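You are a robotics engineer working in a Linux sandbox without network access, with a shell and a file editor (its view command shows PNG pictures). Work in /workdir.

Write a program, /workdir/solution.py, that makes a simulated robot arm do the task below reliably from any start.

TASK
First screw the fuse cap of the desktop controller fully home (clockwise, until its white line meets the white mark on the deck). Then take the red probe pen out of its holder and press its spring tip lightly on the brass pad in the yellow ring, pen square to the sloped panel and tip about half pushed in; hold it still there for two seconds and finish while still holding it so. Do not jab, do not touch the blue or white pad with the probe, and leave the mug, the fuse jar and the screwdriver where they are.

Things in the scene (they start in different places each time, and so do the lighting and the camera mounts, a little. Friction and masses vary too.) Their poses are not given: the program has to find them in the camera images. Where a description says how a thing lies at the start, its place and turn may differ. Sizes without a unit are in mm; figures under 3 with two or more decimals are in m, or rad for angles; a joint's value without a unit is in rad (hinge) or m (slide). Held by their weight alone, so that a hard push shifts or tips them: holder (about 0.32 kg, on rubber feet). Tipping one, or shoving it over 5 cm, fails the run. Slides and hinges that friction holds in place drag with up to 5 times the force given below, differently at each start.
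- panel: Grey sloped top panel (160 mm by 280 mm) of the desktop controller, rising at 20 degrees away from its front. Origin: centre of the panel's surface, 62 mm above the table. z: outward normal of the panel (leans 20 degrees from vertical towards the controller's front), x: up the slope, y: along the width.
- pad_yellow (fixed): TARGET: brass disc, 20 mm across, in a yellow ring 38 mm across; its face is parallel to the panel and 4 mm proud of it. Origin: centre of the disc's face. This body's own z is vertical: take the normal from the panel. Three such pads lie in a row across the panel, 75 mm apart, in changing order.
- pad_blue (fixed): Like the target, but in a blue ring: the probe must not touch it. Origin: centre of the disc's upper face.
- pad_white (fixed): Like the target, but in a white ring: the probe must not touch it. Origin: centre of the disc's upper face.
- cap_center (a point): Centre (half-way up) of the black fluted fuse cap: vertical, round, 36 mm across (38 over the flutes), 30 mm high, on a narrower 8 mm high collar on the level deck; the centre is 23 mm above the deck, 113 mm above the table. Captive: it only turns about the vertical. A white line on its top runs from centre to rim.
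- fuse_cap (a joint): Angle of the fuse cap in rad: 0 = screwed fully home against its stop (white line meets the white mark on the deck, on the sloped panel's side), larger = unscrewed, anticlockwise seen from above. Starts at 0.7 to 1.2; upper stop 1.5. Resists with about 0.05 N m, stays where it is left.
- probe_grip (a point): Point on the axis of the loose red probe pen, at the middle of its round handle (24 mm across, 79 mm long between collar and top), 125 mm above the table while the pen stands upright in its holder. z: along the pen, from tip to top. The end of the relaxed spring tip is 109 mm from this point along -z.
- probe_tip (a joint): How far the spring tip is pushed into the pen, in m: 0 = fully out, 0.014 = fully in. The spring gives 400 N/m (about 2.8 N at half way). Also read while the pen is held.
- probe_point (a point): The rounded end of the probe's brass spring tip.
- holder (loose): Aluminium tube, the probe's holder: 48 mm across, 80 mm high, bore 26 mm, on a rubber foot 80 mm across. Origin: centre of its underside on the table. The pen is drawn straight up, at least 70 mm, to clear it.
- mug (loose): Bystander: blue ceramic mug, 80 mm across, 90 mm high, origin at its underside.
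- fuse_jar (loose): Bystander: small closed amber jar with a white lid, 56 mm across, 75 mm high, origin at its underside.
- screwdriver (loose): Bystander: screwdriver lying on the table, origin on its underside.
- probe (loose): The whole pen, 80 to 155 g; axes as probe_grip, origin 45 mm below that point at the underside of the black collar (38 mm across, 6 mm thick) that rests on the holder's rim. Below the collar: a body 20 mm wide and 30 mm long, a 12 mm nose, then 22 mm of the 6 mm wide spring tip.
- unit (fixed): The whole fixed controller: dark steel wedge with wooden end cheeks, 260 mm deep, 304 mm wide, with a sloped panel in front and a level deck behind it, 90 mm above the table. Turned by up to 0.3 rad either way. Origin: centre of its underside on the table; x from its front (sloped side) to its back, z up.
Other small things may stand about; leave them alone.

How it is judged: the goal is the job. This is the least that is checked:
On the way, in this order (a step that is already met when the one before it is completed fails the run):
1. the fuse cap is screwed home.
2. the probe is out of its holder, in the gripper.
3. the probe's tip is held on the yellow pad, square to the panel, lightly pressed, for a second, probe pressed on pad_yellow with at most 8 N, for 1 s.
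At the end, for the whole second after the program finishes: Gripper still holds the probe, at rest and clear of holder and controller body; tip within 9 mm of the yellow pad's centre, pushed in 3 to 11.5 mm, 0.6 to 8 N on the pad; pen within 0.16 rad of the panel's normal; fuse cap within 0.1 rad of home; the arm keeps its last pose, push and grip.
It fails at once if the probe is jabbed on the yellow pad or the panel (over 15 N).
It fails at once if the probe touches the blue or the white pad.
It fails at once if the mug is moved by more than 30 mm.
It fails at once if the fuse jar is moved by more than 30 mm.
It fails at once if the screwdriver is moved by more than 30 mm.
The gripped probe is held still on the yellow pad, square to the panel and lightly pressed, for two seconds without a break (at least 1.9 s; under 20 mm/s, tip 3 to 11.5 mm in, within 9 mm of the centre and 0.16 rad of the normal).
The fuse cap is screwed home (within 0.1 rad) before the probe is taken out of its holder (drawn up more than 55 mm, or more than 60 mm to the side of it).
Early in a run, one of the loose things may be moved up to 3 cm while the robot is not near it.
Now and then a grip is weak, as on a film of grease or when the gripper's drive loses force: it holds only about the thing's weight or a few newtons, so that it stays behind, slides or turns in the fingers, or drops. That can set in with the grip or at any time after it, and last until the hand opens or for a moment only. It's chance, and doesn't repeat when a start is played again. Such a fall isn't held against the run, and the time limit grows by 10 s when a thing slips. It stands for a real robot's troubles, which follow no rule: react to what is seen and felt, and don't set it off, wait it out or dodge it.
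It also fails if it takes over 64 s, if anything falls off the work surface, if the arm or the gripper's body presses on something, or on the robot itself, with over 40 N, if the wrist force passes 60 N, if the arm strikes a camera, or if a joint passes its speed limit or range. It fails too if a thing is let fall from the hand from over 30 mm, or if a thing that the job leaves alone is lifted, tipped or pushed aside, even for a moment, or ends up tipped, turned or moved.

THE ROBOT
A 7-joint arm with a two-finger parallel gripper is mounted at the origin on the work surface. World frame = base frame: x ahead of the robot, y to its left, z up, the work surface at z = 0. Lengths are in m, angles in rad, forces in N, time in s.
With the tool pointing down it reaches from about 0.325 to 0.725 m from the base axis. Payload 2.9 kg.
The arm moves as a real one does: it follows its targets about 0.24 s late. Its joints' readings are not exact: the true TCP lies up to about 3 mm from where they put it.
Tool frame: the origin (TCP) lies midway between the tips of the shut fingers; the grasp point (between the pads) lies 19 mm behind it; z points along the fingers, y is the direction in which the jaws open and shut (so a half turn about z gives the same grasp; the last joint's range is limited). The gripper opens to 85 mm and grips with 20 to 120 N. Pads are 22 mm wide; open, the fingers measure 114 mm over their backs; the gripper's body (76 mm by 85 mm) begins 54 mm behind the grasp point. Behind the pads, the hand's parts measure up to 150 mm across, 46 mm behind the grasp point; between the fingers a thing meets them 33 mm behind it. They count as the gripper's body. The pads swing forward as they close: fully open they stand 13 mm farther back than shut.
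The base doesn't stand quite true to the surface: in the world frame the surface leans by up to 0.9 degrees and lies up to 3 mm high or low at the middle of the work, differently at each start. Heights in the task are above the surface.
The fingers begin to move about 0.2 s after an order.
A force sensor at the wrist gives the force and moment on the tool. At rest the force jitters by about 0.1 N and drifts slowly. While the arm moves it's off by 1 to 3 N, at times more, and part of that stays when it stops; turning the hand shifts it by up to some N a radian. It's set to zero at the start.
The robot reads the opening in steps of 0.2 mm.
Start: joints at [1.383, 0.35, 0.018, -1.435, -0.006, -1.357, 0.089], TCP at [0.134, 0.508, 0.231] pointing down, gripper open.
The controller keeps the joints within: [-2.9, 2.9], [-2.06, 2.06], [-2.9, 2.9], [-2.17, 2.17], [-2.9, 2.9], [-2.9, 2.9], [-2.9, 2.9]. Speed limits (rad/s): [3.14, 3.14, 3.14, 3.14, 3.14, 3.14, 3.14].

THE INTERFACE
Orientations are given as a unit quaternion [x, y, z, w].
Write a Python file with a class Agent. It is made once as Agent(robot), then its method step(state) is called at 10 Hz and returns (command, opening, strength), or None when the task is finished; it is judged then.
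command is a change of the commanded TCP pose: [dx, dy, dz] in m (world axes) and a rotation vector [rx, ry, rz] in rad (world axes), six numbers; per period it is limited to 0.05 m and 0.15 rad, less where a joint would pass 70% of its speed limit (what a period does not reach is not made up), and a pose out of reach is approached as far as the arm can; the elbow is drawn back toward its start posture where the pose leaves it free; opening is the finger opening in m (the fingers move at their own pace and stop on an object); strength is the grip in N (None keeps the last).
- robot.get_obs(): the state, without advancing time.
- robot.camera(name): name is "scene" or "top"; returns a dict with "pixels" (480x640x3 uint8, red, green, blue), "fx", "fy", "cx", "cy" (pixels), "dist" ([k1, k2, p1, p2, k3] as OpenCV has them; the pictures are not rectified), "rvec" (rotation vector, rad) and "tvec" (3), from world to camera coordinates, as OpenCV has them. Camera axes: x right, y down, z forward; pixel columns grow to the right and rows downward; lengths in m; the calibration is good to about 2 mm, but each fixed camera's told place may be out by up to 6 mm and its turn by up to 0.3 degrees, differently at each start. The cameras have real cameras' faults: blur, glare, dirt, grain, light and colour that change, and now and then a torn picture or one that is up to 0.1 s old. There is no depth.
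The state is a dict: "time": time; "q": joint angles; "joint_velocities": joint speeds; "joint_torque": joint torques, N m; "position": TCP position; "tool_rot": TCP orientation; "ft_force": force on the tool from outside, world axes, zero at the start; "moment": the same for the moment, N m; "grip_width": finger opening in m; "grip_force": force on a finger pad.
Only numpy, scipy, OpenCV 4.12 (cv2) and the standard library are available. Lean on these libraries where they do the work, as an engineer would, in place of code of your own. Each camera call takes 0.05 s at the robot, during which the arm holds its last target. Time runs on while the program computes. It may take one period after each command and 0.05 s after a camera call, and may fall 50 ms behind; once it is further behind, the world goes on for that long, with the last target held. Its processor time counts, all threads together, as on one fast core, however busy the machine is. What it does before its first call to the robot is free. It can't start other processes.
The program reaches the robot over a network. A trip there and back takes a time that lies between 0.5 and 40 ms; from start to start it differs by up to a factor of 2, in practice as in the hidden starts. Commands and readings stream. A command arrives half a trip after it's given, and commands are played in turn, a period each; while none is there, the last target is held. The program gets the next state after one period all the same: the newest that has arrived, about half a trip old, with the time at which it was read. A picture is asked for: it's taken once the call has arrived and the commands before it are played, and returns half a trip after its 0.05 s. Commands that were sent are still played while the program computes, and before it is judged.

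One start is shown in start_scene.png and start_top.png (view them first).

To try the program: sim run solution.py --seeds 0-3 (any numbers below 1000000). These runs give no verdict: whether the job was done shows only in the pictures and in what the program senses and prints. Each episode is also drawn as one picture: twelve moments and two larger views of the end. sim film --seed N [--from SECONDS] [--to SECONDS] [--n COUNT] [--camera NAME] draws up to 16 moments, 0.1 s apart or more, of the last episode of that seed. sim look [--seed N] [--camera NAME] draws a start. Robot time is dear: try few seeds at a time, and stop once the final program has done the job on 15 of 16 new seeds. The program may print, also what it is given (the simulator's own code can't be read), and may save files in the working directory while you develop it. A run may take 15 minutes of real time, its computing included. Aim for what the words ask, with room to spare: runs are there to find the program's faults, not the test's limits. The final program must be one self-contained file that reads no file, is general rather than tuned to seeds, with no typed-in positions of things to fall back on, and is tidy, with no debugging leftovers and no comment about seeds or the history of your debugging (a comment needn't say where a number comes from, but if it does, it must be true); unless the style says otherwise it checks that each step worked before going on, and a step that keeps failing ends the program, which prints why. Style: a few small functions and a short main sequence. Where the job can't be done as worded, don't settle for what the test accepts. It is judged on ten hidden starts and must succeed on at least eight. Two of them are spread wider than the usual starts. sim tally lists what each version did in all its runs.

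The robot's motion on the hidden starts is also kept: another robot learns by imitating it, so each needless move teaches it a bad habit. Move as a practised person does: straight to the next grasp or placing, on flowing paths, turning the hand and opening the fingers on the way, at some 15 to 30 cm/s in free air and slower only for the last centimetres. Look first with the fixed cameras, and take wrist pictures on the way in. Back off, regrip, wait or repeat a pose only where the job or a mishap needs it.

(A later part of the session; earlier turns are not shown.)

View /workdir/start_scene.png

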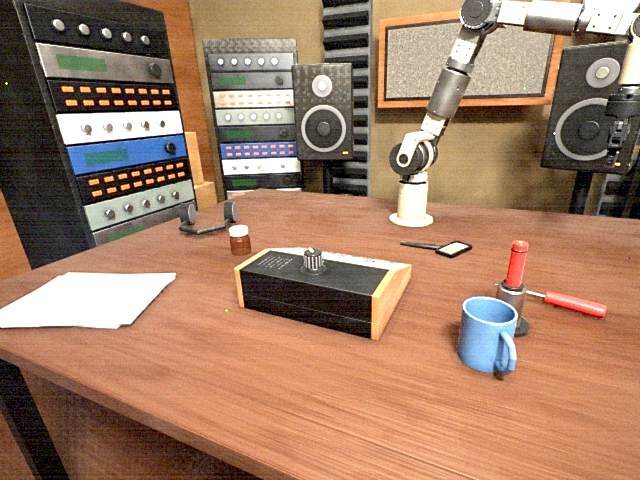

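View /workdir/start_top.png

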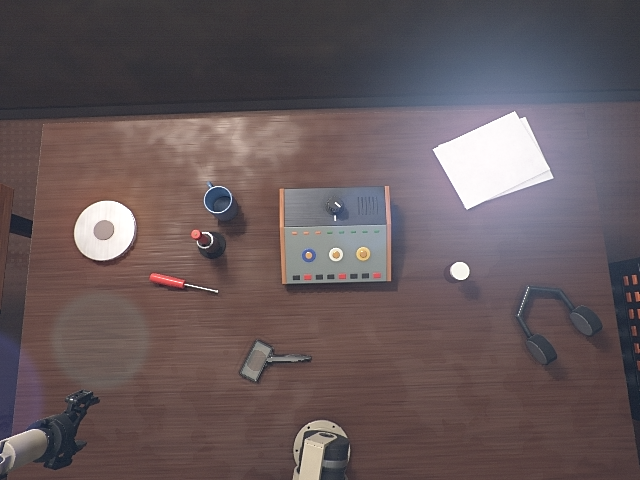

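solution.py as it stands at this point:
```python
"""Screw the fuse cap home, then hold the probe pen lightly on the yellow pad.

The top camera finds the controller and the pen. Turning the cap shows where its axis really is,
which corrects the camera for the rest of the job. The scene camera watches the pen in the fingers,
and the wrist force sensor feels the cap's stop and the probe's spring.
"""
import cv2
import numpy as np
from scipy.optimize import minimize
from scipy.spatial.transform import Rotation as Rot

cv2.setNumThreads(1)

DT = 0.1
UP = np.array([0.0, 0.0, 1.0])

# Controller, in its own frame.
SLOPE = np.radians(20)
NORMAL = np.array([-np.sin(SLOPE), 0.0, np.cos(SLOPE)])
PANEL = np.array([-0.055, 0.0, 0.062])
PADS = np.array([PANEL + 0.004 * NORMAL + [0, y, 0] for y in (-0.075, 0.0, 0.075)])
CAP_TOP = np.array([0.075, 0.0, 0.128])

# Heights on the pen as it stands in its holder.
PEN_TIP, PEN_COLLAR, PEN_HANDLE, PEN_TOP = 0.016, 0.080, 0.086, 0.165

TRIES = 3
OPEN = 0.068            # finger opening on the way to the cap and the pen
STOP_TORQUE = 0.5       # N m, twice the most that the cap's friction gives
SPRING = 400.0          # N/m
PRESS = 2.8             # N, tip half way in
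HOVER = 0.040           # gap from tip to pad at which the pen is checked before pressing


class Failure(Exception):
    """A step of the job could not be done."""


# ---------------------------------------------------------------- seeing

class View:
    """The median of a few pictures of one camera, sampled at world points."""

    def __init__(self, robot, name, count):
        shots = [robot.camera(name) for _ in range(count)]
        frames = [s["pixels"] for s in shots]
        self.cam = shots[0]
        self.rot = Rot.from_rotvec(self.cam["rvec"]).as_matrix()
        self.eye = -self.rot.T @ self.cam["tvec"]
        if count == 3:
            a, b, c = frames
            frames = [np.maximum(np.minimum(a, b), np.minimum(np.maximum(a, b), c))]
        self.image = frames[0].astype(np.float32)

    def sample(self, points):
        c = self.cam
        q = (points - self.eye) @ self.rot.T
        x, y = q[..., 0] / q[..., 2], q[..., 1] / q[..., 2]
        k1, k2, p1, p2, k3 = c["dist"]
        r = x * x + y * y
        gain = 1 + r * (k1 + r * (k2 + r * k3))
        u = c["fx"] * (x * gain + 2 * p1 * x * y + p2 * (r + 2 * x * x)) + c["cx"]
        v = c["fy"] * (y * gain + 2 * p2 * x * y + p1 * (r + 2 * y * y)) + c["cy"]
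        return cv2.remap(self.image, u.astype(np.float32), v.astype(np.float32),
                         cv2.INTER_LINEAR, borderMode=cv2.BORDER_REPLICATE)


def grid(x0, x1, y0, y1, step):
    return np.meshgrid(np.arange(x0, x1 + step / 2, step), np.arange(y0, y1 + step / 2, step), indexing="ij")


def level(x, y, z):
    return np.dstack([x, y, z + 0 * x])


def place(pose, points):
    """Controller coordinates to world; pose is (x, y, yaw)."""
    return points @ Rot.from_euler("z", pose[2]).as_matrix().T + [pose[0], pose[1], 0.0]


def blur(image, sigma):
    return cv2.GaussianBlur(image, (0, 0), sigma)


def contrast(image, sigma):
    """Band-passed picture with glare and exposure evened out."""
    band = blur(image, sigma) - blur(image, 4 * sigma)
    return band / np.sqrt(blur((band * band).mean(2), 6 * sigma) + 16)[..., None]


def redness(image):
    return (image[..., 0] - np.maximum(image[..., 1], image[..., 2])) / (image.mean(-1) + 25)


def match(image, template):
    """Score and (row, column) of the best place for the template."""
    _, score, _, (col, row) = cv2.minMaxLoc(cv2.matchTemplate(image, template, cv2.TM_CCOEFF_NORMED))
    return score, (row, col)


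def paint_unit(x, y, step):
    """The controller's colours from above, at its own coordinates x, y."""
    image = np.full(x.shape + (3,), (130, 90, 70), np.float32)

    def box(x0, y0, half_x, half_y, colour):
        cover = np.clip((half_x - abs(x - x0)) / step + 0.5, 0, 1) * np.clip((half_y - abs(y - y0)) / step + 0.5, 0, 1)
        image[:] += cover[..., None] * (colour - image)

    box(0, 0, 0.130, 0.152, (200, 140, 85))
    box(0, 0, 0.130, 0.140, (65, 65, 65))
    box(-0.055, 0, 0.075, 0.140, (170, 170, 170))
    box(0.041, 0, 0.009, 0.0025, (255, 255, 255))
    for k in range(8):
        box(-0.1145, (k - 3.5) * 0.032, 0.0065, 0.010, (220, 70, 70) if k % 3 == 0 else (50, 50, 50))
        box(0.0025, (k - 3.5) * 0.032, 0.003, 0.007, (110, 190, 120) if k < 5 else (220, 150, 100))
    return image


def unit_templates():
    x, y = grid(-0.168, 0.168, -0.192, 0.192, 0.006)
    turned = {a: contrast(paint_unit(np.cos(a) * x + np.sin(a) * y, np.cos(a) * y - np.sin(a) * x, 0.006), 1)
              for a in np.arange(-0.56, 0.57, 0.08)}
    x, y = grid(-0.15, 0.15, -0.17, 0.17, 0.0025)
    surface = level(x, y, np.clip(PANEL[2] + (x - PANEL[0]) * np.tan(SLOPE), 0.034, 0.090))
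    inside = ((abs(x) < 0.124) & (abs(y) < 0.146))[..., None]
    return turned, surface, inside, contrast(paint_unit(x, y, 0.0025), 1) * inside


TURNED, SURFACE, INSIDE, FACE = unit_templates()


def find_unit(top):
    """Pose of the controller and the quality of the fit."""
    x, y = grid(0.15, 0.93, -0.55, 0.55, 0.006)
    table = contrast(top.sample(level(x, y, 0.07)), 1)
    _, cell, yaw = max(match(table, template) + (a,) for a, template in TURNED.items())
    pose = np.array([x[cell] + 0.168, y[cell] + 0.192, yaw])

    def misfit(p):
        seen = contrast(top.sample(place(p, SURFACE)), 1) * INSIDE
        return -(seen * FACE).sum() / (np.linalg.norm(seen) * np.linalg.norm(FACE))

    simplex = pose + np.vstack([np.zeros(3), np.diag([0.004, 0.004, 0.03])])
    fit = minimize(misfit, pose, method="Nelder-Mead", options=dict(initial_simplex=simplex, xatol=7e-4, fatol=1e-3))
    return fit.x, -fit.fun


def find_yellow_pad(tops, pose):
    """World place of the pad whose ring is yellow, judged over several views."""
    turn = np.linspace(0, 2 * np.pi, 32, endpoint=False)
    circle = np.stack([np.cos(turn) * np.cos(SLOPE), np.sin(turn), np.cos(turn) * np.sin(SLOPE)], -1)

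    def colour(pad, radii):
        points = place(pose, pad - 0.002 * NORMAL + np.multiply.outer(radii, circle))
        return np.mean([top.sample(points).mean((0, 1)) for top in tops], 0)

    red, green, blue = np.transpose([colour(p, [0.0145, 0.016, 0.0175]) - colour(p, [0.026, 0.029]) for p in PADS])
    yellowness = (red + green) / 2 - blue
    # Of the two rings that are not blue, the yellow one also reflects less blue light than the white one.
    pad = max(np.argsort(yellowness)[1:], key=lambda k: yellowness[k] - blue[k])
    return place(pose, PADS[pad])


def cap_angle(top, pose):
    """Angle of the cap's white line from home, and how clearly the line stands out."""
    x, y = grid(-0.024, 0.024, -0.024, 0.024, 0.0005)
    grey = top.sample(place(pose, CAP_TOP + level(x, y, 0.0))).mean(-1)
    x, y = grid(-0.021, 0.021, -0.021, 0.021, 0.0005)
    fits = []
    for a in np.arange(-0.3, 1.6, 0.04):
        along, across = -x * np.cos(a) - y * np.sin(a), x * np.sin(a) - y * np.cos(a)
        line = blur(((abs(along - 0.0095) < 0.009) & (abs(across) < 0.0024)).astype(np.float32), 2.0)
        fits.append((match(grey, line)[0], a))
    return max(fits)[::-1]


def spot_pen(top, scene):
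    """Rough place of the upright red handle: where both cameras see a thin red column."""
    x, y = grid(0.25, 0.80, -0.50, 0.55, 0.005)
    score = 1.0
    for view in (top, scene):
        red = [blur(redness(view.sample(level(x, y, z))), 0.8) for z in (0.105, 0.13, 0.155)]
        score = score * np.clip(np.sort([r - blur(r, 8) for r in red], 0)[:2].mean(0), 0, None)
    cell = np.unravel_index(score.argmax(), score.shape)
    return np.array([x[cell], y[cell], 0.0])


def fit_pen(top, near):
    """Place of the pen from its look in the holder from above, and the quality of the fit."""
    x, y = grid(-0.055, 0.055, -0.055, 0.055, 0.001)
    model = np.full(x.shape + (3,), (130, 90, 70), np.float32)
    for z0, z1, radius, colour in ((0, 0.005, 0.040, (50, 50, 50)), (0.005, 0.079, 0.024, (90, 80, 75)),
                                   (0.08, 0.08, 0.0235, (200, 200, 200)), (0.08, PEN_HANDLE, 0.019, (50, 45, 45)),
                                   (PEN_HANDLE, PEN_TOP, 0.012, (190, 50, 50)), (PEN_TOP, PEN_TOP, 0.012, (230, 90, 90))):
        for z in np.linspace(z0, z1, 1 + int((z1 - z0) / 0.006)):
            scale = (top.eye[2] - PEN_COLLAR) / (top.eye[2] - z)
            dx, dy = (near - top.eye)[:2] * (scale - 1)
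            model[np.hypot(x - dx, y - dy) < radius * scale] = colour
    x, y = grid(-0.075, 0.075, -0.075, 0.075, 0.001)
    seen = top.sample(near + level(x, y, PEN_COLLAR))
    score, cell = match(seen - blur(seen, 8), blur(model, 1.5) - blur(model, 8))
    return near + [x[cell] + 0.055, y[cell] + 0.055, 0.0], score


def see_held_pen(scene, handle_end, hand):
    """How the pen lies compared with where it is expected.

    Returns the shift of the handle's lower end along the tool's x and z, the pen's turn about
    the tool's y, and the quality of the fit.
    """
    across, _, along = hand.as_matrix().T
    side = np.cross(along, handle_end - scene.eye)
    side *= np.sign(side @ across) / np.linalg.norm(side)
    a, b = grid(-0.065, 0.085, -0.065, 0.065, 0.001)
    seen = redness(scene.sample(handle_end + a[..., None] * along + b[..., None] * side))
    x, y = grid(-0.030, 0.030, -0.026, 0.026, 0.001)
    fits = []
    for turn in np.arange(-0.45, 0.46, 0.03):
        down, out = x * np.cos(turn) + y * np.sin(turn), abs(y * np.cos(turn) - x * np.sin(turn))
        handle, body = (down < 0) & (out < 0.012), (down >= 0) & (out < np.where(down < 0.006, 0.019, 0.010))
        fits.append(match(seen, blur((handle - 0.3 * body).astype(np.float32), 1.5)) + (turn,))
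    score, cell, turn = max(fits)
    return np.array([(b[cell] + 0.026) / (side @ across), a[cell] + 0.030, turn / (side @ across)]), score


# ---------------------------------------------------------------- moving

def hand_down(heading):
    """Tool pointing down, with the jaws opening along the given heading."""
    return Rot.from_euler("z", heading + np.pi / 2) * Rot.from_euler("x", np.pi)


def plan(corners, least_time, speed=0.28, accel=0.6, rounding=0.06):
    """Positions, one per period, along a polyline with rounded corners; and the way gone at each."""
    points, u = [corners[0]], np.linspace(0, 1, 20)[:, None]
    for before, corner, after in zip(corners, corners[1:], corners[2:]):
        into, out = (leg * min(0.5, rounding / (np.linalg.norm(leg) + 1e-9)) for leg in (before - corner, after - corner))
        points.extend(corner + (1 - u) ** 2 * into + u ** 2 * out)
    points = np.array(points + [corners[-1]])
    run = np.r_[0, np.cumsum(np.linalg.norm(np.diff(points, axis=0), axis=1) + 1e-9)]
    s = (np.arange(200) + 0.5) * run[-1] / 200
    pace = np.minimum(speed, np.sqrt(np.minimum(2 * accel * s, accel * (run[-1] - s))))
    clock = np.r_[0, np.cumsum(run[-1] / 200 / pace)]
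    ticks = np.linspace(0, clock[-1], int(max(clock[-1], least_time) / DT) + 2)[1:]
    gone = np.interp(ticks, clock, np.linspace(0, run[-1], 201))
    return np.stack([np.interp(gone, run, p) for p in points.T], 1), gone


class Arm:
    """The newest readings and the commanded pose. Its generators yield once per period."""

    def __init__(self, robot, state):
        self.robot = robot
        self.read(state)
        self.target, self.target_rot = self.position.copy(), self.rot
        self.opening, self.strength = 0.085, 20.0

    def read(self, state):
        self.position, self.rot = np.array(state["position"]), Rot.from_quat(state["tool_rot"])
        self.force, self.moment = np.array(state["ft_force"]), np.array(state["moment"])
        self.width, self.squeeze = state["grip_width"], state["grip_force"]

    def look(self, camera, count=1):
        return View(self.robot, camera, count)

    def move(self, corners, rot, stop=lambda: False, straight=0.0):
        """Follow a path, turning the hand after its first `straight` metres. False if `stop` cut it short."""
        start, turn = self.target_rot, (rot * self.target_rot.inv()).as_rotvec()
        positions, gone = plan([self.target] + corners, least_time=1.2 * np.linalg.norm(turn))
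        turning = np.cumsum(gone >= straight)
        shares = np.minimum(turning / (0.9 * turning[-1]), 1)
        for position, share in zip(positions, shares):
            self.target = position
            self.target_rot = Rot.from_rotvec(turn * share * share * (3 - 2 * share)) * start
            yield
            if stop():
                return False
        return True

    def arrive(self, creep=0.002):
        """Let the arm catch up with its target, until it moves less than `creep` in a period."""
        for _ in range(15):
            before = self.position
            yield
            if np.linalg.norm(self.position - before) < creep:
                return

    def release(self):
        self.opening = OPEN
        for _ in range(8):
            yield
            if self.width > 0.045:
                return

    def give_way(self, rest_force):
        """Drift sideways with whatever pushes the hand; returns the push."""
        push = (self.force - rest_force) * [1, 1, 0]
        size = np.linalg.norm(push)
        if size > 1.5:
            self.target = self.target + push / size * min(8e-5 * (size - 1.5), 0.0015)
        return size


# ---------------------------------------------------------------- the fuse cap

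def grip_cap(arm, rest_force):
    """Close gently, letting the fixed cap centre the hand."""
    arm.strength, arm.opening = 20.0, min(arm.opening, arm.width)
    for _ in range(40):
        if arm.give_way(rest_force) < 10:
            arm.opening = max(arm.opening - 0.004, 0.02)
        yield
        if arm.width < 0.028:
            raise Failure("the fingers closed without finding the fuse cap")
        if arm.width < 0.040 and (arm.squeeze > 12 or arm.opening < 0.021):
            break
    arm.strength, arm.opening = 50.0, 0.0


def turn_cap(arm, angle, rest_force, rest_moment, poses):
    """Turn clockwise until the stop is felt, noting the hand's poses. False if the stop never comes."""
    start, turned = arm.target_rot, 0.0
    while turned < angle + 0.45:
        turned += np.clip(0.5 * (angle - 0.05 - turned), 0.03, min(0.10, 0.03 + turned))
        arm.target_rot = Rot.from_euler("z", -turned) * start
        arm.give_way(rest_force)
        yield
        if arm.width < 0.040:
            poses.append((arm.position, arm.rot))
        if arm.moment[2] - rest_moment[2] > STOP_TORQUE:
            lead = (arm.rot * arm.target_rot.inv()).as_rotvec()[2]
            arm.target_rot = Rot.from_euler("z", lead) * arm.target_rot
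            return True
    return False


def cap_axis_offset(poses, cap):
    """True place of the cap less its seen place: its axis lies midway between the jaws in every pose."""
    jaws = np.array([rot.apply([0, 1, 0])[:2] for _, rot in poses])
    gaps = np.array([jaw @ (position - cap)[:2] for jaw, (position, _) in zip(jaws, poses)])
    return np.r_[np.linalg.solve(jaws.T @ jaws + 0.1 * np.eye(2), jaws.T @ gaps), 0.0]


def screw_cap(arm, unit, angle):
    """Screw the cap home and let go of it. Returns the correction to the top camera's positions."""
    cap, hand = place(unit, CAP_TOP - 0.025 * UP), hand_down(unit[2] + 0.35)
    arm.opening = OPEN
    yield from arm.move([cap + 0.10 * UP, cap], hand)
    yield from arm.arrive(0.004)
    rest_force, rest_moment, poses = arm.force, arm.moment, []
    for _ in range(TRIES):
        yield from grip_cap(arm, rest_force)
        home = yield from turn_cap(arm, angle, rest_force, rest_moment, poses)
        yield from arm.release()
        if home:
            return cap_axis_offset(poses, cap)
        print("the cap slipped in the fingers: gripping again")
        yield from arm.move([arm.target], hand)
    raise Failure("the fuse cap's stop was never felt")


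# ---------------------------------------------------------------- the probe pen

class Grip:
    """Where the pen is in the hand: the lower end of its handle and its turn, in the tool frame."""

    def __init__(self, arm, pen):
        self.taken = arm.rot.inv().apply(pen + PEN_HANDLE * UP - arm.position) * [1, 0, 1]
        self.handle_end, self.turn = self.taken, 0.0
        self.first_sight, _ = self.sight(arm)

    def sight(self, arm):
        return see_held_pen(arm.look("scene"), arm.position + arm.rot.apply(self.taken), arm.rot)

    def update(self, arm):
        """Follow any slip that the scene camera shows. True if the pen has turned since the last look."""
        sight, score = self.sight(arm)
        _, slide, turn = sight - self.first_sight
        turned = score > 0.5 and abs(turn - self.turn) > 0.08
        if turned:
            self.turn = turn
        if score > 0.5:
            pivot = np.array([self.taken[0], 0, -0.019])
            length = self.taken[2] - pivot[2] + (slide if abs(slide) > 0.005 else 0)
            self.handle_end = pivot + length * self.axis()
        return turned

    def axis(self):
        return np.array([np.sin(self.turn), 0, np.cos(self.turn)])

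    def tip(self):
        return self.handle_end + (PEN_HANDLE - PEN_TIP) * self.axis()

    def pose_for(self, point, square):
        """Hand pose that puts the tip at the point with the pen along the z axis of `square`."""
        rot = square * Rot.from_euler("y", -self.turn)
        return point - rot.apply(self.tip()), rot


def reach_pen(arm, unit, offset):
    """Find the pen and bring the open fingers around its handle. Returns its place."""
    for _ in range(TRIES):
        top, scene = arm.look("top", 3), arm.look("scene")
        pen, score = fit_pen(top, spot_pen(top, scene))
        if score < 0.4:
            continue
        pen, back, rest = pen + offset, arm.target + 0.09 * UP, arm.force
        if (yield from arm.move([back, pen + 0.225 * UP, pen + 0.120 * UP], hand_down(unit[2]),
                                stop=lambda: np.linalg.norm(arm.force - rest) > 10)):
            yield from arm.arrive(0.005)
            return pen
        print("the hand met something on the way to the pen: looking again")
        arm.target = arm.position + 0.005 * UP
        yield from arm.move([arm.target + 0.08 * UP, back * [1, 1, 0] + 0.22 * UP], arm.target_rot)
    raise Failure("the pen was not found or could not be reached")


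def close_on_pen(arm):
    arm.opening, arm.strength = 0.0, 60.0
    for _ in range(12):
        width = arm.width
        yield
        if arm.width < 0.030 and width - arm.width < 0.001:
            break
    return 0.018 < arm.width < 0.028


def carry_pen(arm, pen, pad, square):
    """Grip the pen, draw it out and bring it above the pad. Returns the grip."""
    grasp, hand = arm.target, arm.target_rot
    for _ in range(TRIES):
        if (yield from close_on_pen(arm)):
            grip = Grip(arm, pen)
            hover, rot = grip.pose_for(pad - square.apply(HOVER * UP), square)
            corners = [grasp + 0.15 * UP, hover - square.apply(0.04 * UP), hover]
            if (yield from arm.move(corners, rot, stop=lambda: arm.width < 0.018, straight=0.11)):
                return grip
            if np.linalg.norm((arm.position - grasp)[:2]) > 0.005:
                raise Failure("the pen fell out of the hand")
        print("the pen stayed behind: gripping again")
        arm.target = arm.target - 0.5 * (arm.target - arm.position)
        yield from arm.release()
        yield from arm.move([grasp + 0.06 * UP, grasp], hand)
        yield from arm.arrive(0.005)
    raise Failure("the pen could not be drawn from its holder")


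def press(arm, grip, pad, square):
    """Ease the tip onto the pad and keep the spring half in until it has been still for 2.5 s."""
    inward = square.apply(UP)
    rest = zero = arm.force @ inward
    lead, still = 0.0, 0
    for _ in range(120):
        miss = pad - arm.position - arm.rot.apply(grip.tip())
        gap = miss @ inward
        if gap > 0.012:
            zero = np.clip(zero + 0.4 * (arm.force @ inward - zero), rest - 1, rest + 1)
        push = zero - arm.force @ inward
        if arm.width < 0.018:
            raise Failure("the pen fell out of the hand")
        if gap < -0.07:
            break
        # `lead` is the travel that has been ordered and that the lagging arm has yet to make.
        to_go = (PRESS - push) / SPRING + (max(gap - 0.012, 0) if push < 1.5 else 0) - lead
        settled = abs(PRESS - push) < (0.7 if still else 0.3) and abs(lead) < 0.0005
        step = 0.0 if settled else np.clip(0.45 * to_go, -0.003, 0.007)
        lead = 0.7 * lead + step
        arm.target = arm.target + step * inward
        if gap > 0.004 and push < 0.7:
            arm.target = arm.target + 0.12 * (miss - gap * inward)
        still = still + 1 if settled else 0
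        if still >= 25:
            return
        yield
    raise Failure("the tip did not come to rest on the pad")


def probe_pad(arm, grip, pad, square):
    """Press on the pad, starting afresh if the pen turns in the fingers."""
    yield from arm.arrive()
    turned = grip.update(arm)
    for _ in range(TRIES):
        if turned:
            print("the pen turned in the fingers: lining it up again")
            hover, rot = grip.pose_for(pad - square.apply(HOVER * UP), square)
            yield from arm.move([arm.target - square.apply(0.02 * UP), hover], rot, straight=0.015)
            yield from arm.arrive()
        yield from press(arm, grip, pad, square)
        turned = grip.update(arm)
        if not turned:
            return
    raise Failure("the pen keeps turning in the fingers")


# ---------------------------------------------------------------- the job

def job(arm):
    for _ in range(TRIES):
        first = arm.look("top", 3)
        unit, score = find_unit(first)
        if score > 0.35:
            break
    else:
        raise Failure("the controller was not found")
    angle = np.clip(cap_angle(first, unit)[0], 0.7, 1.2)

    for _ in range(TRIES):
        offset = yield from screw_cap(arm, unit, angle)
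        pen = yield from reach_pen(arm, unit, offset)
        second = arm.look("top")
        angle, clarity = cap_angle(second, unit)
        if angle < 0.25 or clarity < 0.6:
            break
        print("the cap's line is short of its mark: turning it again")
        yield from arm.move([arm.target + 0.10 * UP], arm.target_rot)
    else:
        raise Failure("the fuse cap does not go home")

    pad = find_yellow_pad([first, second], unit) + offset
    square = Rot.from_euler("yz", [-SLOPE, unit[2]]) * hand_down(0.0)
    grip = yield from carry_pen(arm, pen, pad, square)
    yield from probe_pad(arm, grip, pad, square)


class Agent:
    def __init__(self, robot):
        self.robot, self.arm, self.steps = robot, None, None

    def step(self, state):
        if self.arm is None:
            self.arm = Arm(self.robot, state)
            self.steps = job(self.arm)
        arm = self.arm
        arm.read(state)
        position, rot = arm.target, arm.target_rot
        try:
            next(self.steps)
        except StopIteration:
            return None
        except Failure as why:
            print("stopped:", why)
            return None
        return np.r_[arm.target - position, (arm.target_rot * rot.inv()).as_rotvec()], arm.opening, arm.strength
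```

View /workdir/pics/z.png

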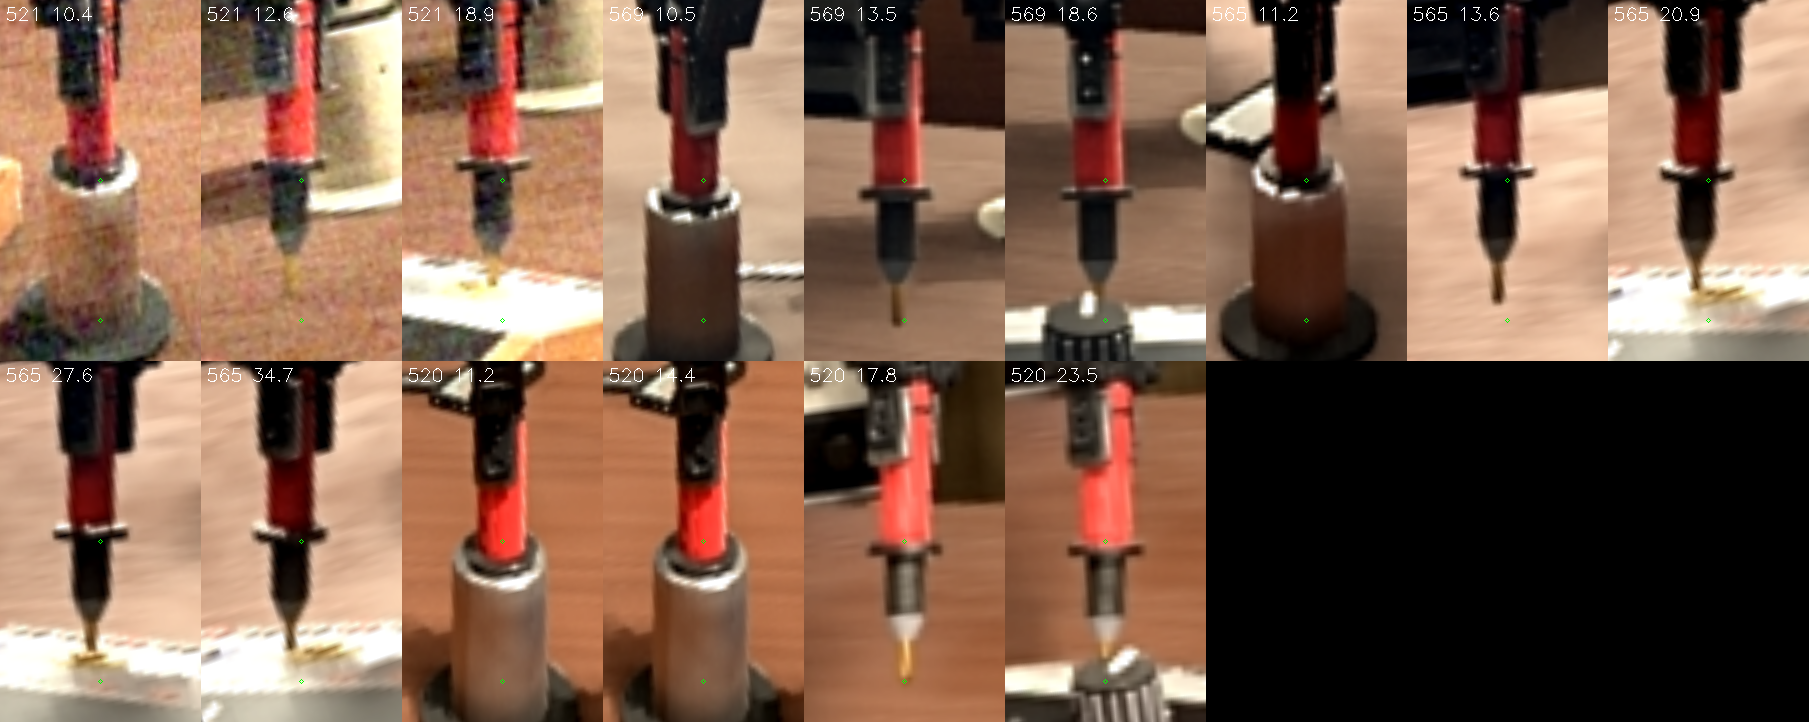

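```bash
cd /workdir; python3 - <<'E'
s=open('solution.py').read()
a=s.index("def see_held_pen");b=s.index("# ---------------------------------------------------------------- moving")
s=s[:a]+'''def see_held_pen(scene, handle_end, hand):
    """How the pen lies compared with where it is expected, or None if it is not seen.

    Gives the shift of the handle's lower end along the tool's x and z, and the pen's turn about the tool's y.
    """
    across, _, along = hand.as_matrix().T
    sight = (handle_end - scene.eye) / np.linalg.norm(handle_end - scene.eye)
    side = np.cross(along, sight)
    side *= np.sign(side @ across) / np.linalg.norm(side)

    def sample(down, out):
        return scene.sample(handle_end + down[..., None] * along + out[..., None] * side)

    a, b = grid(-0.055, 0.070, -0.055, 0.055, 0.001)
    x, y = grid(-0.018, 0.018, -0.022, 0.022, 0.001)
    rim = x - np.sqrt(np.clip(0.012 ** 2 - y * y, 0, None)) * np.tan(np.arcsin(max(sight @ along, 0)))
    shape = (abs(y) < 0.012) * np.where(rim < 0, 1, -0.3)
    score, cell = match(redness(sample(a, b)), blur(shape.astype(np.float32), 1.5))
    if score < 0.6:
        return None
    slide, shift = a[cell] + 0.018, b[cell] + 0.022

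    # The turn is that for which the edges of the handle and of the dark body below it are sharpest.
    x, y = grid(-0.028, 0.036, -0.018, 0.018, 0.001)
    edges = blur((abs(abs(y) - np.where(x < 0, 0.012, 0.010)) < 0.0005).astype(np.float32), 1)[:, 4:-4]

    def sharpness(turn):
        cos, sin = np.cos(turn), np.sin(turn)
        steps = cv2.Sobel(np.sqrt(sample(slide + x * cos - y * sin, shift + x * sin + y * cos) + 5), -1, 1, 0)
        strength = np.linalg.norm(cv2.blur(steps, (1, 9)), axis=-1)
        return cv2.matchTemplate(np.sqrt(strength), edges, cv2.TM_CCORR).max()

    turn = max(np.arange(-0.5, 0.51, 0.02), key=sharpness)
    return np.array([shift / (side @ across), slide, turn / (side @ across)])


'''+s[b:]
open('solution.py','w').write(s)
E
cat > t2.py <<'E'
from solution import *
import pickle,sys,time
np.set_printoptions(precision=3,suppress=True,linewidth=200)
class Rb:
    def __init__(s,c):s.c=c
    def camera(s,n):return s.c
for f in sys.argv[1:]:
  L,(shots,calls)=pickle.load(open(f,'rb'))
  for n,t,r,a in calls:
    if n!='see_held_pen':continue
    cam=[c for m,tt,c,_ in shots if m=='scene' and tt==t][0]
    v=View(Rb(cam),'',1);p,R=a[:2];t0=time.time()
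    print(f,'%.1f'%t,see_held_pen(v,p,R),'%.3f'%(time.time()-t0),see_held_pen(v,p+R.apply([.01,0,-.02]),R*Rot.from_euler('y',-.2)),see_held_pen(v,p+R.apply([.1,0,0]),R))
E
python3 t2.py logs/*
```

```text
logs/15869_521.pkl 10.4 [-0.005 -0.012  0.128] 0.076 [-0.015  0.01   0.247] [ 0.007  0.046 -0.511]
logs/15869_521.pkl 12.6 [-0.006 -0.012 -0.023] 0.053 [-0.016  0.01   0.181] None
logs/15869_521.pkl 18.9 [-0.006 -0.012  0.   ] 0.052 [-0.016  0.01   0.202] [0.036 0.04  0.538]
logs/15870_569.pkl 10.5 [-0.004  0.003 -0.066] 0.048 [-0.011  0.028  0.183] None
logs/15870_569.pkl 13.5 [-0.003  0.003 -0.02 ] 0.049 [-0.011  0.026  0.18 ] [ 0.03  -0.019 -0.121]
logs/15870_569.pkl 18.6 [-0.004  0.003  0.   ] 0.045 [-0.011  0.026  0.2  ] None
logs/15899_565.pkl 11.2 [-0.005 -0.009 -0.021] 0.050 [-0.014  0.013 -0.082] None
logs/15899_565.pkl 13.6 [-0.006 -0.008  0.   ] 0.046 [-0.014  0.014  0.192] None
logs/15899_565.pkl 20.9 [-0.006 -0.009  0.   ] 0.044 [-0.015  0.013  0.187] [-0.028  0.03  -0.562]
logs/15899_565.pkl 27.6 [-0.005 -0.009  0.   ] 0.054 [-0.014  0.012  0.189] [-0.037  0.044  0.315]
logs/15899_565.pkl 34.7 [-0.006 -0.008  0.   ] 0.044 [-0.015  0.013  0.186] [-0.024  0.025 -0.56 ]
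logs/15902_520.pkl 11.2 [-0.001  0.004  0.   ] 0.048 [-0.008  0.027  0.202] None
logs/15902_520.pkl 14.4 [-0.001  0.004  0.02 ] 0.056 [-0.008  0.027  0.222] None
logs/15902_520.pkl 17.8 [ 0.     0.003 -0.022] 0.057 [-0.008  0.023  0.178] None
logs/15902_520.pkl 23.5 [ 0.     0.002 -0.022] 0.044 [-0.008  0.023  0.177] [-0.006  0.031 -0.512]
```

```bash
cd /workdir; python3 - <<'E'
s=open('solution.py').read()
def rep(a,b):
    global s
    assert s.count(a)==1,a
    s=s.replace(a,b)
def between(a,b,t):
    global s
    i=s.index(a);j=s.index(b,i);s=s[:i]+t+s[j:]
rep("    if score < 0.6:\n        return None","    if score < 0.72:\n        return None")
between("        self.first_sight, _ =","    def axis(self)",'''        sight = self.sight(arm)
        self.camera_error = np.zeros(3) if sight is None else sight * [1, 1, 0]

    def sight(self, arm):
        return see_held_pen(arm.look("scene"), arm.position + arm.rot.apply(self.taken), arm.rot)

    def update(self, arm):
        """Follow any slip that the scene camera shows. True if the pen has turned since the last look."""
        sight = self.sight(arm)
        if sight is None:
            return False
        shift, slide, turn = sight - self.camera_error
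        # A real turn between the pads also swings the handle's end aside.
        turned = abs(turn - self.turn) > 0.06 and abs(self.taken[0] + shift - self.handle_end[0]) > 0.0025
        self.handle_end = np.array([self.taken[0] + shift if turned else self.handle_end[0], 0, self.taken[2] + slide])
        self.turn = turn if turned else self.turn
        return turned

''')
between("    def axis(self)","    def pose_for",'''    def tip(self):
        return self.handle_end + (PEN_HANDLE - PEN_TIP) * np.array([np.sin(self.turn), 0, np.cos(self.turn)])

''')
between("def carry_pen","def press(",'''def go_back_for_pen(arm, pen, grasp, hand):
    """After a weak grip: lower the pen if it is still held, and end with open fingers around it."""
    arm.strength = 20.0
    above = np.r_[grasp[:2], (arm.target[2] + arm.position[2]) / 2]
    if arm.width < 0.018:
        arm.target = arm.target + [0, 0, max(above[2], arm.position[2]) - arm.target[2]]
        yield from arm.release()
        sight = see_held_pen(arm.look("scene"), pen + PEN_HANDLE * UP, hand)
        if sight is None or np.abs(sight[:2]).max() > 0.02:
            raise Failure("the pen fell out of the hand and is not in its holder")
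    else:
        arm.target = above
    yield from arm.move([above, grasp], hand)
    yield from arm.arrive(0.003)
    yield from arm.release()


def carry_pen(arm, pen, pad, square):
    """Grip the pen, draw it out and bring it above the pad. Returns the grip."""
    grasp, hand = arm.target, arm.target_rot

    def slipping():
        over_holder = np.linalg.norm((arm.position - grasp)[:2]) < 0.006
        return arm.width < 0.018 or (arm.squeeze < 10 and over_holder)

    for _ in range(TRIES):
        yield from close_on_pen(arm)
        grip = Grip(arm, pen)
        hover, rot = grip.pose_for(pad - square.apply(HOVER * UP), square)
        corners = [grasp + 0.15 * UP, hover - square.apply(0.04 * UP), hover]
        if not slipping() and (yield from arm.move(corners, rot, stop=slipping, straight=0.11)):
            return grip
        print("the grip on the pen is weak: gripping again")
        yield from go_back_for_pen(arm, pen, grasp, hand)
    raise Failure("the pen could not be drawn from its holder")


''')
rep('''            break
    return 0.018 < arm.width < 0.028
''','''            return
''')
rep("max(gap - 0.012, 0)","max(gap - 0.007, 0)")
rep("range(120)","range(200)")
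rep('''        self.opening = OPEN
        for _ in range(8):
            yield
            if self.width > 0.045:
                return
''','''        self.opening = OPEN
        for _ in range(8):
            if self.width > 0.045:
                return
            yield
''')
rep('''        yield from arm.release()
        if home:
            return cap_axis_offset(poses, cap)
        print("the cap slipped in the fingers: gripping again")
''','''        if home:
            arm.opening = OPEN
            yield
            return cap_axis_offset(poses, cap)
        print("the cap slipped in the fingers: gripping again")
        yield from arm.release()
''')
rep('''        pen, back, rest = pen''','''        yield from arm.release()
        pen, back, rest = pen''')
between("class Agent","XXXX" if 0 else "        try:",'''class Agent:
    def __init__(self, robot):
        self.robot, self.arm = robot, None

    def step(self, state):
        if self.arm is None:
            self.arm = Arm(self.robot, state)
            self.steps = job(self.arm)
        self.arm.read(state)
''')
s=s[:s.index("        return np.r_[arm.target - position")]+"        return self.arm.command()\n"
rep("        self.opening, self.strength = 0.085, 20.0\n","        self.sent, self.sent_rot = self.target, self.target_rot\n        self.opening, self.strength = 0.085, 20.0\n")
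rep("    def look(self, camera",'''    def command(self):
        """The next step towards the target, small enough for the controller to carry out in full."""
        shift, turn = self.target - self.sent, (self.target_rot * self.sent_rot.inv()).as_rotvec()
        shift, turn = (v * limit / max(np.linalg.norm(v), limit) for v, limit in ((shift, 0.035), (turn, 0.14)))
        self.sent, self.sent_rot = self.sent + shift, Rot.from_rotvec(turn) * self.sent_rot
        return np.r_[shift, turn], self.opening, self.strength

    def look(self, camera''')
open('solution.py','w').write(s)
E
cat > edge.py <<'E'

_pp=probe_pad
def probe_pad(arm,grip,pad,square):
    yield from _pp(arm,grip,pad,square)
    arm.look('scene');up=square.apply([0,1,0]);n=-square.apply(UP);p0=arm.position;f0=arm.force@n;o=[]
    print('miss',square.inv().apply(pad-arm.position-arm.rot.apply(grip.tip()))*1e3)
    for k in range(24):
        if k<21:arm.target=arm.target+up*.0009
        yield
        d=arm.position-p0;o.append('%.1f:%.1f'%(d@up*1e3,(arm.force@n-f0)/.4+d@n*1e3))
    print(' '.join(o))
E
cat solution.py hook.py edge.py > dev.py; rm logs/*; sim run dev.py --seeds 4-9 | grep -v drawn
```

```text
seed 4: ran (22.82 s)
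  peaks (forces smoothed over 0.04 s; joint_speed as a share of its limit): {'wrist_N': 18.45, 'joint_speed': 0.32}
  printed:
    0.0 find_unit (array([ 0.5657, -0.0416, -0.2573]), np.float64(0.6949579119682312)) cpu 0.22
    0.0 cap_angle (np.float64(1.1399999999999992), 0.8857760429382324) cpu 0.04
    7.4 cap_axis_offset [0.0043 0.0036 0.    ] cpu 0.00
    7.4 fit_pen (array([0.476, 0.211, 0.   ]), 0.8603318929672241) cpu 0.02
    10.3 cap_angle (np.float64(-0.02000000000000013), 0.8753222227096558) cpu 0.06
    11.0 see_held_pen [-0.0032 -0.008  -0.0211] cpu 0.06
    13.5 see_held_pen [-0.0036 -0.008   0.    ] cpu 0.05
    18.8 see_held_pen [-0.0036 -0.009   0.    ] cpu 0.06
    miss [ 0.7755 -0.4716 -5.1313]
    -0.0:-0.1 -0.2:-0.7 -0.4:0.1 -0.8:-0.6 0.1:-0.5 1.9:-0.2 3.4:-0.3 4.7:-0.2 5.8:0.0 6.8:0.2 7.8:-0.8 8.7:-0.3 9.6:-0.2 10.5:-0.2 11.4:-0.6 12.5:-0.5 14.3:-2.2 14.9:-2.9 15.1:-2.8 15.5:-2.9 16.1:-2.7 17.2:-2.6 18.0:-2.6 18.4:-2.2
    logs/16121_565.pkl qmax [1.39 0.73 0.23 2.   0.17 1.4  1.72]
seed 5: ran (24.59 s, 0.12 s of it while the program computed)
  peaks (forces smoothed over 0.04 s; joint_speed as a share of its limit): {'wrist_N': 25.19, 'joint_speed': 0.31}
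  printed:
    0.0 find_unit (array([ 0.6311, -0.0664, -0.134 ]), np.float64(0.6955874562263489)) cpu 0.30
    0.0 cap_angle (np.float64(0.9799999999999993), 0.8544448614120483) cpu 0.06
    7.4 cap_axis_offset [0.0019 0.0022 0.    ] cpu 0.00
    7.4 fit_pen (array([0.475, 0.152, 0.   ]), 0.5025948882102966) cpu 0.02
    10.4 cap_angle (np.float64(0.01999999999999985), 0.8287239670753479) cpu 0.07
    11.1 see_held_pen [-0.0051 -0.001   0.3486] cpu 0.05
    the grip on the pen is weak: gripping again
    12.7 see_held_pen [-0.0051 -0.003  -0.1231] cpu 0.07
    14.8 see_held_pen [-0.0054 -0.001   0.    ] cpu 0.05
    20.6 see_held_pen [-0.0043 -0.001  -0.0217] cpu 0.05
    miss [ 0.1976  0.169  -7.9448]
    -0.0:0.0 -0.1:0.1 -0.4:0.3 -0.5:0.1 0.3:0.8 2.1:0.4 3.6:0.5 4.9:0.1 5.9:0.3 6.9:0.5 7.9:0.3 9.1:-0.6 11.0:-2.9 11.4:-3.1 11.6:-2.6 12.0:-2.5 12.5:-2.4 13.6:-2.2 14.8:-2.4 15.8:-2.4 16.8:-2.2 17.8:-2.9 18.8:-3.1 19.2:-3.7
    logs/16134_631.pkl qmax [1.38 0.9  0.2  1.82 0.11 1.52 1.83]
seed 6: ran (24.23 s)
  peaks (forces smoothed over 0.04 s; joint_speed as a share of its limit): {'wrist_N': 15.59, 'joint_speed': 0.37}
  printed:
    0.0 find_unit (array([ 0.4672, -0.1874, -0.0748]), np.float64(0.6695044636726379)) cpu 0.19
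    0.0 cap_angle (np.float64(0.7799999999999994), 0.8424120545387268) cpu 0.04
    7.2 cap_axis_offset [0.0017 0.0041 0.    ] cpu 0.00
    7.2 fit_pen (array([0.641, 0.306, 0.   ]), 0.8102937936782837) cpu 0.02
    10.8 cap_angle (np.float64(0.01999999999999985), 0.8456071615219116) cpu 0.07
    11.5 see_held_pen [-0.002  -0.002  -0.0602] cpu 0.04
    15.0 see_held_pen [-0.0033 -0.003   0.    ] cpu 0.07
    20.2 see_held_pen [-0.0033 -0.003   0.    ] cpu 0.08
    miss [ 0.1198 -0.3961 -4.2706]
    0.0:0.2 -0.0:0.4 -0.3:0.3 -0.6:0.4 -0.3:0.7 1.8:0.4 3.5:0.1 4.8:-0.3 5.9:-0.6 6.8:-0.2 7.8:0.1 8.7:0.8 9.6:0.3 10.5:0.7 11.9:-0.3 13.5:-2.1 13.8:-2.5 14.1:-2.6 14.4:-2.4 15.0:-2.1 16.1:-2.9 17.2:-2.3 18.1:-3.1 18.5:-3.1
    logs/16124_467.pkl qmax [1.39 0.87 0.4  2.15 0.17 1.66 2.2 ]
seed 7: ran (23.78 s, 0.06 s of it while the program computed)
  peaks (forces smoothed over 0.04 s; joint_speed as a share of its limit): {'wrist_N': 14.55, 'joint_speed': 0.35}
  printed:
    0.0 find_unit (array([ 0.4784, -0.0366, -0.1635]), np.float64(0.6985265612602234)) cpu 0.20
    0.0 cap_angle (np.float64(0.9399999999999993), 0.8459782600402832) cpu 0.04
    7.0 cap_axis_offset [0.0006 0.0027 0.    ] cpu 0.00
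    7.0 fit_pen (array([0.652, 0.242, 0.   ]), 0.7207209467887878) cpu 0.02
    9.8 cap_angle (np.float64(0.01999999999999985), 0.8269615173339844) cpu 0.07
    10.6 see_held_pen [-0.001 -0.006  0.   ] cpu 0.05
    13.8 see_held_pen [ 0.0011 -0.007   0.0229] cpu 0.07
    19.8 see_held_pen [ 0.0011 -0.008   0.0229] cpu 0.05
    miss [  0.2946  -0.2082 -10.1381]
    0.0:0.1 -0.2:0.4 -0.6:0.5 -1.1:-0.1 0.1:-0.3 2.2:0.9 3.8:0.6 4.9:0.6 5.9:1.0 6.9:0.8 7.8:0.6 8.7:0.4 9.7:0.3 11.4:-1.2 12.4:-2.0 12.7:-1.5 13.0:-2.3 13.4:-1.9 14.4:-2.7 15.5:-1.9 16.6:-2.0 17.6:-1.9 18.3:-2.6 18.6:-2.4
    logs/16122_478.pkl qmax [1.38 0.81 0.62 2.17 0.13 1.6  1.85]
seed 8: ran (22.0 s, 0.07 s of it while the program computed)
  peaks (forces smoothed over 0.04 s; joint_speed as a share of its limit): {'wrist_N': 15.83, 'joint_speed': 0.35}
  printed:
    0.0 find_unit (array([ 0.5489, -0.0885,  0.1715]), np.float64(0.6490924954414368)) cpu 0.22
    0.0 cap_angle (np.float64(1.0199999999999994), 0.8872023224830627) cpu 0.04
    7.1 cap_axis_offset [-0.0001  0.0051  0.    ] cpu 0.00
    7.1 fit_pen (array([0.65 , 0.154, 0.   ]), 0.8553841710090637) cpu 0.03
    9.7 cap_angle (np.float64(-0.10000000000000009), 0.8616806864738464) cpu 0.06
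    10.5 see_held_pen [-0.002  0.006  0.04 ] cpu 0.06
    13.2 see_held_pen [0.     0.003  0.0203] cpu 0.05
    18.0 see_held_pen [0.    0.005 0.   ] cpu 0.06
    miss [-0.0562 -0.2269 -4.0936]
    0.0:-0.2 -0.0:0.2 -0.2:-0.1 -0.4:0.3 -0.1:-0.2 1.6:-0.6 3.2:-0.3 4.5:-0.1 5.7:0.3 6.7:0.1 7.7:0.1 8.6:0.0 9.6:0.3 11.0:-0.6 12.8:-2.8 13.1:-2.1 13.6:-2.5 14.6:-1.7 15.4:-2.7 16.1:-1.7 16.9:-2.5 17.7:-2.2 18.3:-2.4 18.6:-2.5
    logs/16172_548.pkl qmax [1.39 0.75 0.23 2.05 0.11 1.54 2.16]
seed 9: ran (23.99 s, 0.06 s of it while the program computed)
  peaks (forces smoothed over 0.04 s; joint_speed as a share of its limit): {'wrist_N': 22.34, 'joint_speed': 0.39}
  printed:
    0.0 find_unit (array([ 0.6233, -0.1047,  0.1666]), np.float64(0.6886867880821228)) cpu 0.20
    0.0 cap_angle (np.float64(1.0199999999999994), 0.6638262271881104) cpu 0.04
    8.4 cap_axis_offset [-0.0062  0.0006  0.    ] cpu 0.00
    8.4 fit_pen (array([0.576, 0.158, 0.   ]), 0.6637513041496277) cpu 0.02
    11.2 cap_angle (np.float64(0.01999999999999985), 0.7256424427032471) cpu 0.04
    12.0 see_held_pen [ 0.     0.001 -0.02 ] cpu 0.08
    15.0 see_held_pen [0.0021 0.002  0.    ] cpu 0.05
    20.0 see_held_pen [0.0032 0.001  0.    ] cpu 0.08
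    miss [-0.0318 -0.2055 -5.2526]
    0.0:-0.7 0.0:-0.8 0.1:-0.5 0.1:-0.8 0.7:-0.6 2.7:-0.5 4.4:-1.1 5.3:-0.4 6.1:-1.1 6.9:-0.4 7.8:-1.5 8.8:-1.0 9.8:-0.9 10.7:-0.9 12.0:-1.9 13.9:-3.1 14.2:-3.5 14.5:-3.6 14.9:-3.1 15.5:-3.3 16.5:-2.7 17.6:-3.6 18.3:-3.4 18.7:-3.5
    logs/16179_623.pkl qmax [1.39 0.88 0.2  1.79 0.21 1.5  2.14]
6 run
```

```bash
cd /workdir; cat > t3.py <<'E'
import pickle,glob,numpy as np
from scipy.spatial.transform import Rotation as Rot
from scipy.optimize import least_squares
np.set_printoptions(precision=3,suppress=True,linewidth=200)
L,_=pickle.load(open('logs/16122_478.pkl','rb'))
for l in L[105:200:3]:
    print('%.1f'%l['time'],l['tag'],l['q'],l['position'],((l['cp']-l['position'])*1e3).round(1),(Rot.from_quat(l['cr'])*Rot.from_quat(l['tool_rot']).inv()).as_rotvec())
A=[l for f in glob.glob('logs/*') for l in pickle.load(open(f,'rb'))[0][::3]]
P=np.array([l['position'] for l in A]);Z=Rot.from_quat([l['tool_rot'] for l in A]).apply([0,0,1]);q=np.array([l['q'] for l in A])
def res(x):
    w=P-Z*x[0]-[0,0,x[1]];return np.linalg.norm(w,axis=1)-np.sqrt(x[2]**2+x[3]**2+2*x[2]*x[3]*np.cos(q[:,3]))
r=least_squares(res,[.3,.3,.4,.35]);print(r.x,np.abs(r.fun).max())
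x=r.x;dmin=np.sqrt(x[2]**2+x[3]**2+2*x[2]*x[3]*np.cos(2.17));print(dmin)
for f in sorted(glob.glob('logs/*')):
    L=pickle.load(open(f,'rb'))[0];k=np.argmin([l['q'][3] for l in L]);print(f,L[k]['time'],L[k]['tag'],L[k]['q'][3],L[-26]['q'][3],L[-26]['position'])
E
python3 t3.py
```

```text
11.0 carry_p/move [ 0.346  0.813  0.16  -0.941 -0.118 -1.398 -0.932] [0.653 0.242 0.133] [-0.3  2.5 70.1] [ 0.002 -0.002 -0.001]
11.3 carry_p/move [ 0.346  0.793  0.179 -0.821 -0.124 -1.534 -0.933] [0.654 0.245 0.191] [-28.5 -30.4  74.1] [-0.007 -0.02  -0.003]
11.6 carry_p/move [ 0.333  0.675  0.163 -0.867 -0.113 -1.582 -0.96 ] [0.631 0.22  0.255] [-62.  -67.1   7.7] [-0.011 -0.044 -0.01 ]
11.9 carry_p/move [ 0.314  0.466  0.083 -1.182 -0.074 -1.433 -1.023] [0.58  0.164 0.265] [-67.4 -72.2  -8.3] [-0.012 -0.067 -0.011]
12.2 carry_p/move [ 0.308  0.265  0.001 -1.482 -0.064 -1.271 -1.093] [0.524 0.101 0.263] [-67.3 -71.3 -10.7] [-0.013 -0.077 -0.01 ]
12.5 carry_p/move [ 0.301  0.077 -0.078 -1.733 -0.073 -1.136 -1.166] [0.467 0.04  0.258] [-65.7 -70.6 -11.4] [-0.018 -0.072 -0.008]
12.8 carry_p/move [ 0.278 -0.098 -0.16  -1.927 -0.098 -1.042 -1.256] [ 0.412 -0.023  0.254] [-51.  -54.3 -14.8] [-0.015 -0.051 -0.005]
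13.1 carry_p/move [ 0.245 -0.219 -0.242 -2.052 -0.12  -0.977 -1.349] [ 0.37  -0.074  0.244] [-11.3 -16.8 -31.5] [-0.011 -0.016  0.006]
13.4 probe_p/probe_p/arrive [ 0.239 -0.229 -0.289 -2.122 -0.126 -0.889 -1.395] [ 0.36  -0.092  0.222] [  0.8   0.4 -17.4] [-0.006  0.007  0.004]
13.7 probe_p/probe_p/arrive [ 0.247 -0.21  -0.303 -2.142 -0.126 -0.849 -1.404] [ 0.362 -0.093  0.209] [-1.   1.5 -5.2] [-0.002  0.007 -0.002]
14.1 probe_p/probe_p/press [ 0.253 -0.202 -0.309 -2.147 -0.126 -0.835 -1.405] [ 0.363 -0.093  0.205] [  3.7   0.5 -21.3] [-0.001  0.007 -0.005]
14.4 probe_p/probe_p/press [ 0.309 -0.162 -0.368 -2.161 -0.126 -0.781 -1.403] [ 0.368 -0.094  0.189] [  3.6   0.4 -20.3] [-0.001  0.006 -0.006]
14.7 probe_p/probe_p/press [ 0.418 -0.12  -0.472 -2.167 -0.126 -0.731 -1.392] [ 0.372 -0.093  0.174] [-0.3 -0.1 -6.8] [-0.004  0.006 -0.004]
15.0 probe_p/probe_p/press [ 0.456 -0.108 -0.508 -2.168 -0.129 -0.718 -1.389] [ 0.373 -0.094  0.171] [-0.9  0.6 -5.4] [-0.002  0.007 -0.004]
15.3 probe_p/probe_p/press [ 0.477 -0.101 -0.529 -2.168 -0.129 -0.71  -1.388] [ 0.374 -0.095  0.169] [-0.2  1.  -7. ] [-0.001  0.007 -0.005]
15.6 probe_p/probe_p/press [ 0.502 -0.089 -0.555 -2.169 -0.127 -0.698 -1.39 ] [ 0.375 -0.095  0.166] [-0.2  1.4 -6.8] [ 0.001  0.007 -0.005]
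15.9 probe_p/probe_p/press [ 0.519 -0.077 -0.574 -2.169 -0.117 -0.686 -1.395] [ 0.376 -0.095  0.162] [-0.2  0.9 -6.7] [-0.001  0.007 -0.005]
16.2 probe_p/probe_p/press [ 0.533 -0.065 -0.591 -2.168 -0.108 -0.675 -1.403] [ 0.377 -0.095  0.159] [-0.8  0.9 -5.3] [-0.001  0.007 -0.004]
16.5 probe_p/probe_p/press [ 0.54  -0.057 -0.6   -2.168 -0.101 -0.668 -1.408] [ 0.378 -0.095  0.157] [-1.1  1.  -4.4] [-0.001  0.007 -0.004]
16.8 probe_p/probe_p/press [ 0.543 -0.053 -0.605 -2.169 -0.098 -0.664 -1.411] [ 0.378 -0.095  0.156] [-1.2  1.  -3.8] [-0.001  0.007 -0.004]
17.1 probe_p/probe_p/press [ 0.545 -0.051 -0.607 -2.169 -0.096 -0.662 -1.413] [ 0.378 -0.095  0.156] [-1.2  1.  -3.5] [-0.001  0.007 -0.004]
17.4 probe_p/probe_p/press [ 0.546 -0.05  -0.608 -2.169 -0.095 -0.661 -1.414] [ 0.378 -0.095  0.155] [-1.3  1.  -3.3] [-0.001  0.007 -0.004]
17.7 probe_p/probe_p/press [ 0.547 -0.049 -0.609 -2.169 -0.094 -0.66  -1.414] [ 0.378 -0.095  0.155] [-1.4  1.  -3.1] [-0.001  0.007 -0.004]
18.0 probe_p/probe_p/press [ 0.547 -0.049 -0.609 -2.169 -0.094 -0.66  -1.414] [ 0.378 -0.095  0.155] [-1.4  1.  -3.1] [-0.001  0.007 -0.004]
18.3 probe_p/probe_p/press [ 0.547 -0.049 -0.609 -2.169 -0.094 -0.66  -1.414] [ 0.378 -0.095  0.155] [-1.4  1.  -3.1] [-0.001  0.007 -0.004]
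18.6 probe_p/probe_p/press [ 0.547 -0.049 -0.609 -2.169 -0.094 -0.66  -1.414] [ 0.378 -0.095  0.155] [-1.3  1.  -3.1] [-0.001  0.007 -0.004]
18.9 probe_p/probe_p/press [ 0.547 -0.049 -0.609 -2.169 -0.094 -0.66  -1.414] [ 0.378 -0.095  0.155] [-1.4  1.  -3.1] [-0.001  0.007 -0.004]
19.2 probe_p/probe_p/press [ 0.547 -0.049 -0.609 -2.169 -0.094 -0.66  -1.414] [ 0.378 -0.095  0.155] [-1.4  1.  -3.1] [-0.001  0.007 -0.004]
19.5 probe_p/probe_p/press [ 0.547 -0.049 -0.609 -2.169 -0.094 -0.66  -1.414] [ 0.378 -0.095  0.155] [-1.3  1.  -3.1] [-0.001  0.007 -0.004]
19.8 probe_p [ 0.547 -0.049 -0.609 -2.169 -0.094 -0.66  -1.414] [ 0.378 -0.095  0.155] [-0.5  0.9 -2.8] [-0.001  0.007 -0.004]
20.2 probe_p [ 0.547 -0.046 -0.61  -2.169 -0.091 -0.66  -1.417] [ 0.378 -0.095  0.154] [ 2.3  0.2 -1. ] [-0.002  0.005 -0.005]
20.5 probe_p [ 0.546 -0.039 -0.612 -2.161 -0.083 -0.661 -1.426] [ 0.381 -0.095  0.155] [ 2.1 -0.4 -1. ] [-0.002  0.006 -0.006]
[0.312 0.201 0.412 0.412] 0.014068415286259961
0.3845039433484823
logs/16121_565.pkl 18.5167 probe_p/probe_p/press -2.0025983280093156 -2.0025886389952556 [ 0.481 -0.015  0.162]
logs/16122_478.pkl 16.675 probe_p/probe_p/press -2.1688787776649048 -2.1688332584277563 [ 0.378 -0.095  0.155]
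logs/16124_467.pkl 19.8167 probe_p/probe_p/press -2.1473070159351026 -2.147302074108157 [ 0.383 -0.104  0.161]
logs/16134_631.pkl 17.4833 probe_p/probe_p/press -1.8150727660416393 -1.8149749959884098 [0.552 0.021 0.161]
logs/16172_548.pkl 16.3917 probe_p/probe_p/press -2.050666581049115 -2.0506645075538685 [ 0.447 -0.028  0.159]
logs/16179_623.pkl 20.4833 probe_p -1.7936507660952459 -1.793195954824672 [ 0.529 -0.121  0.158]
```

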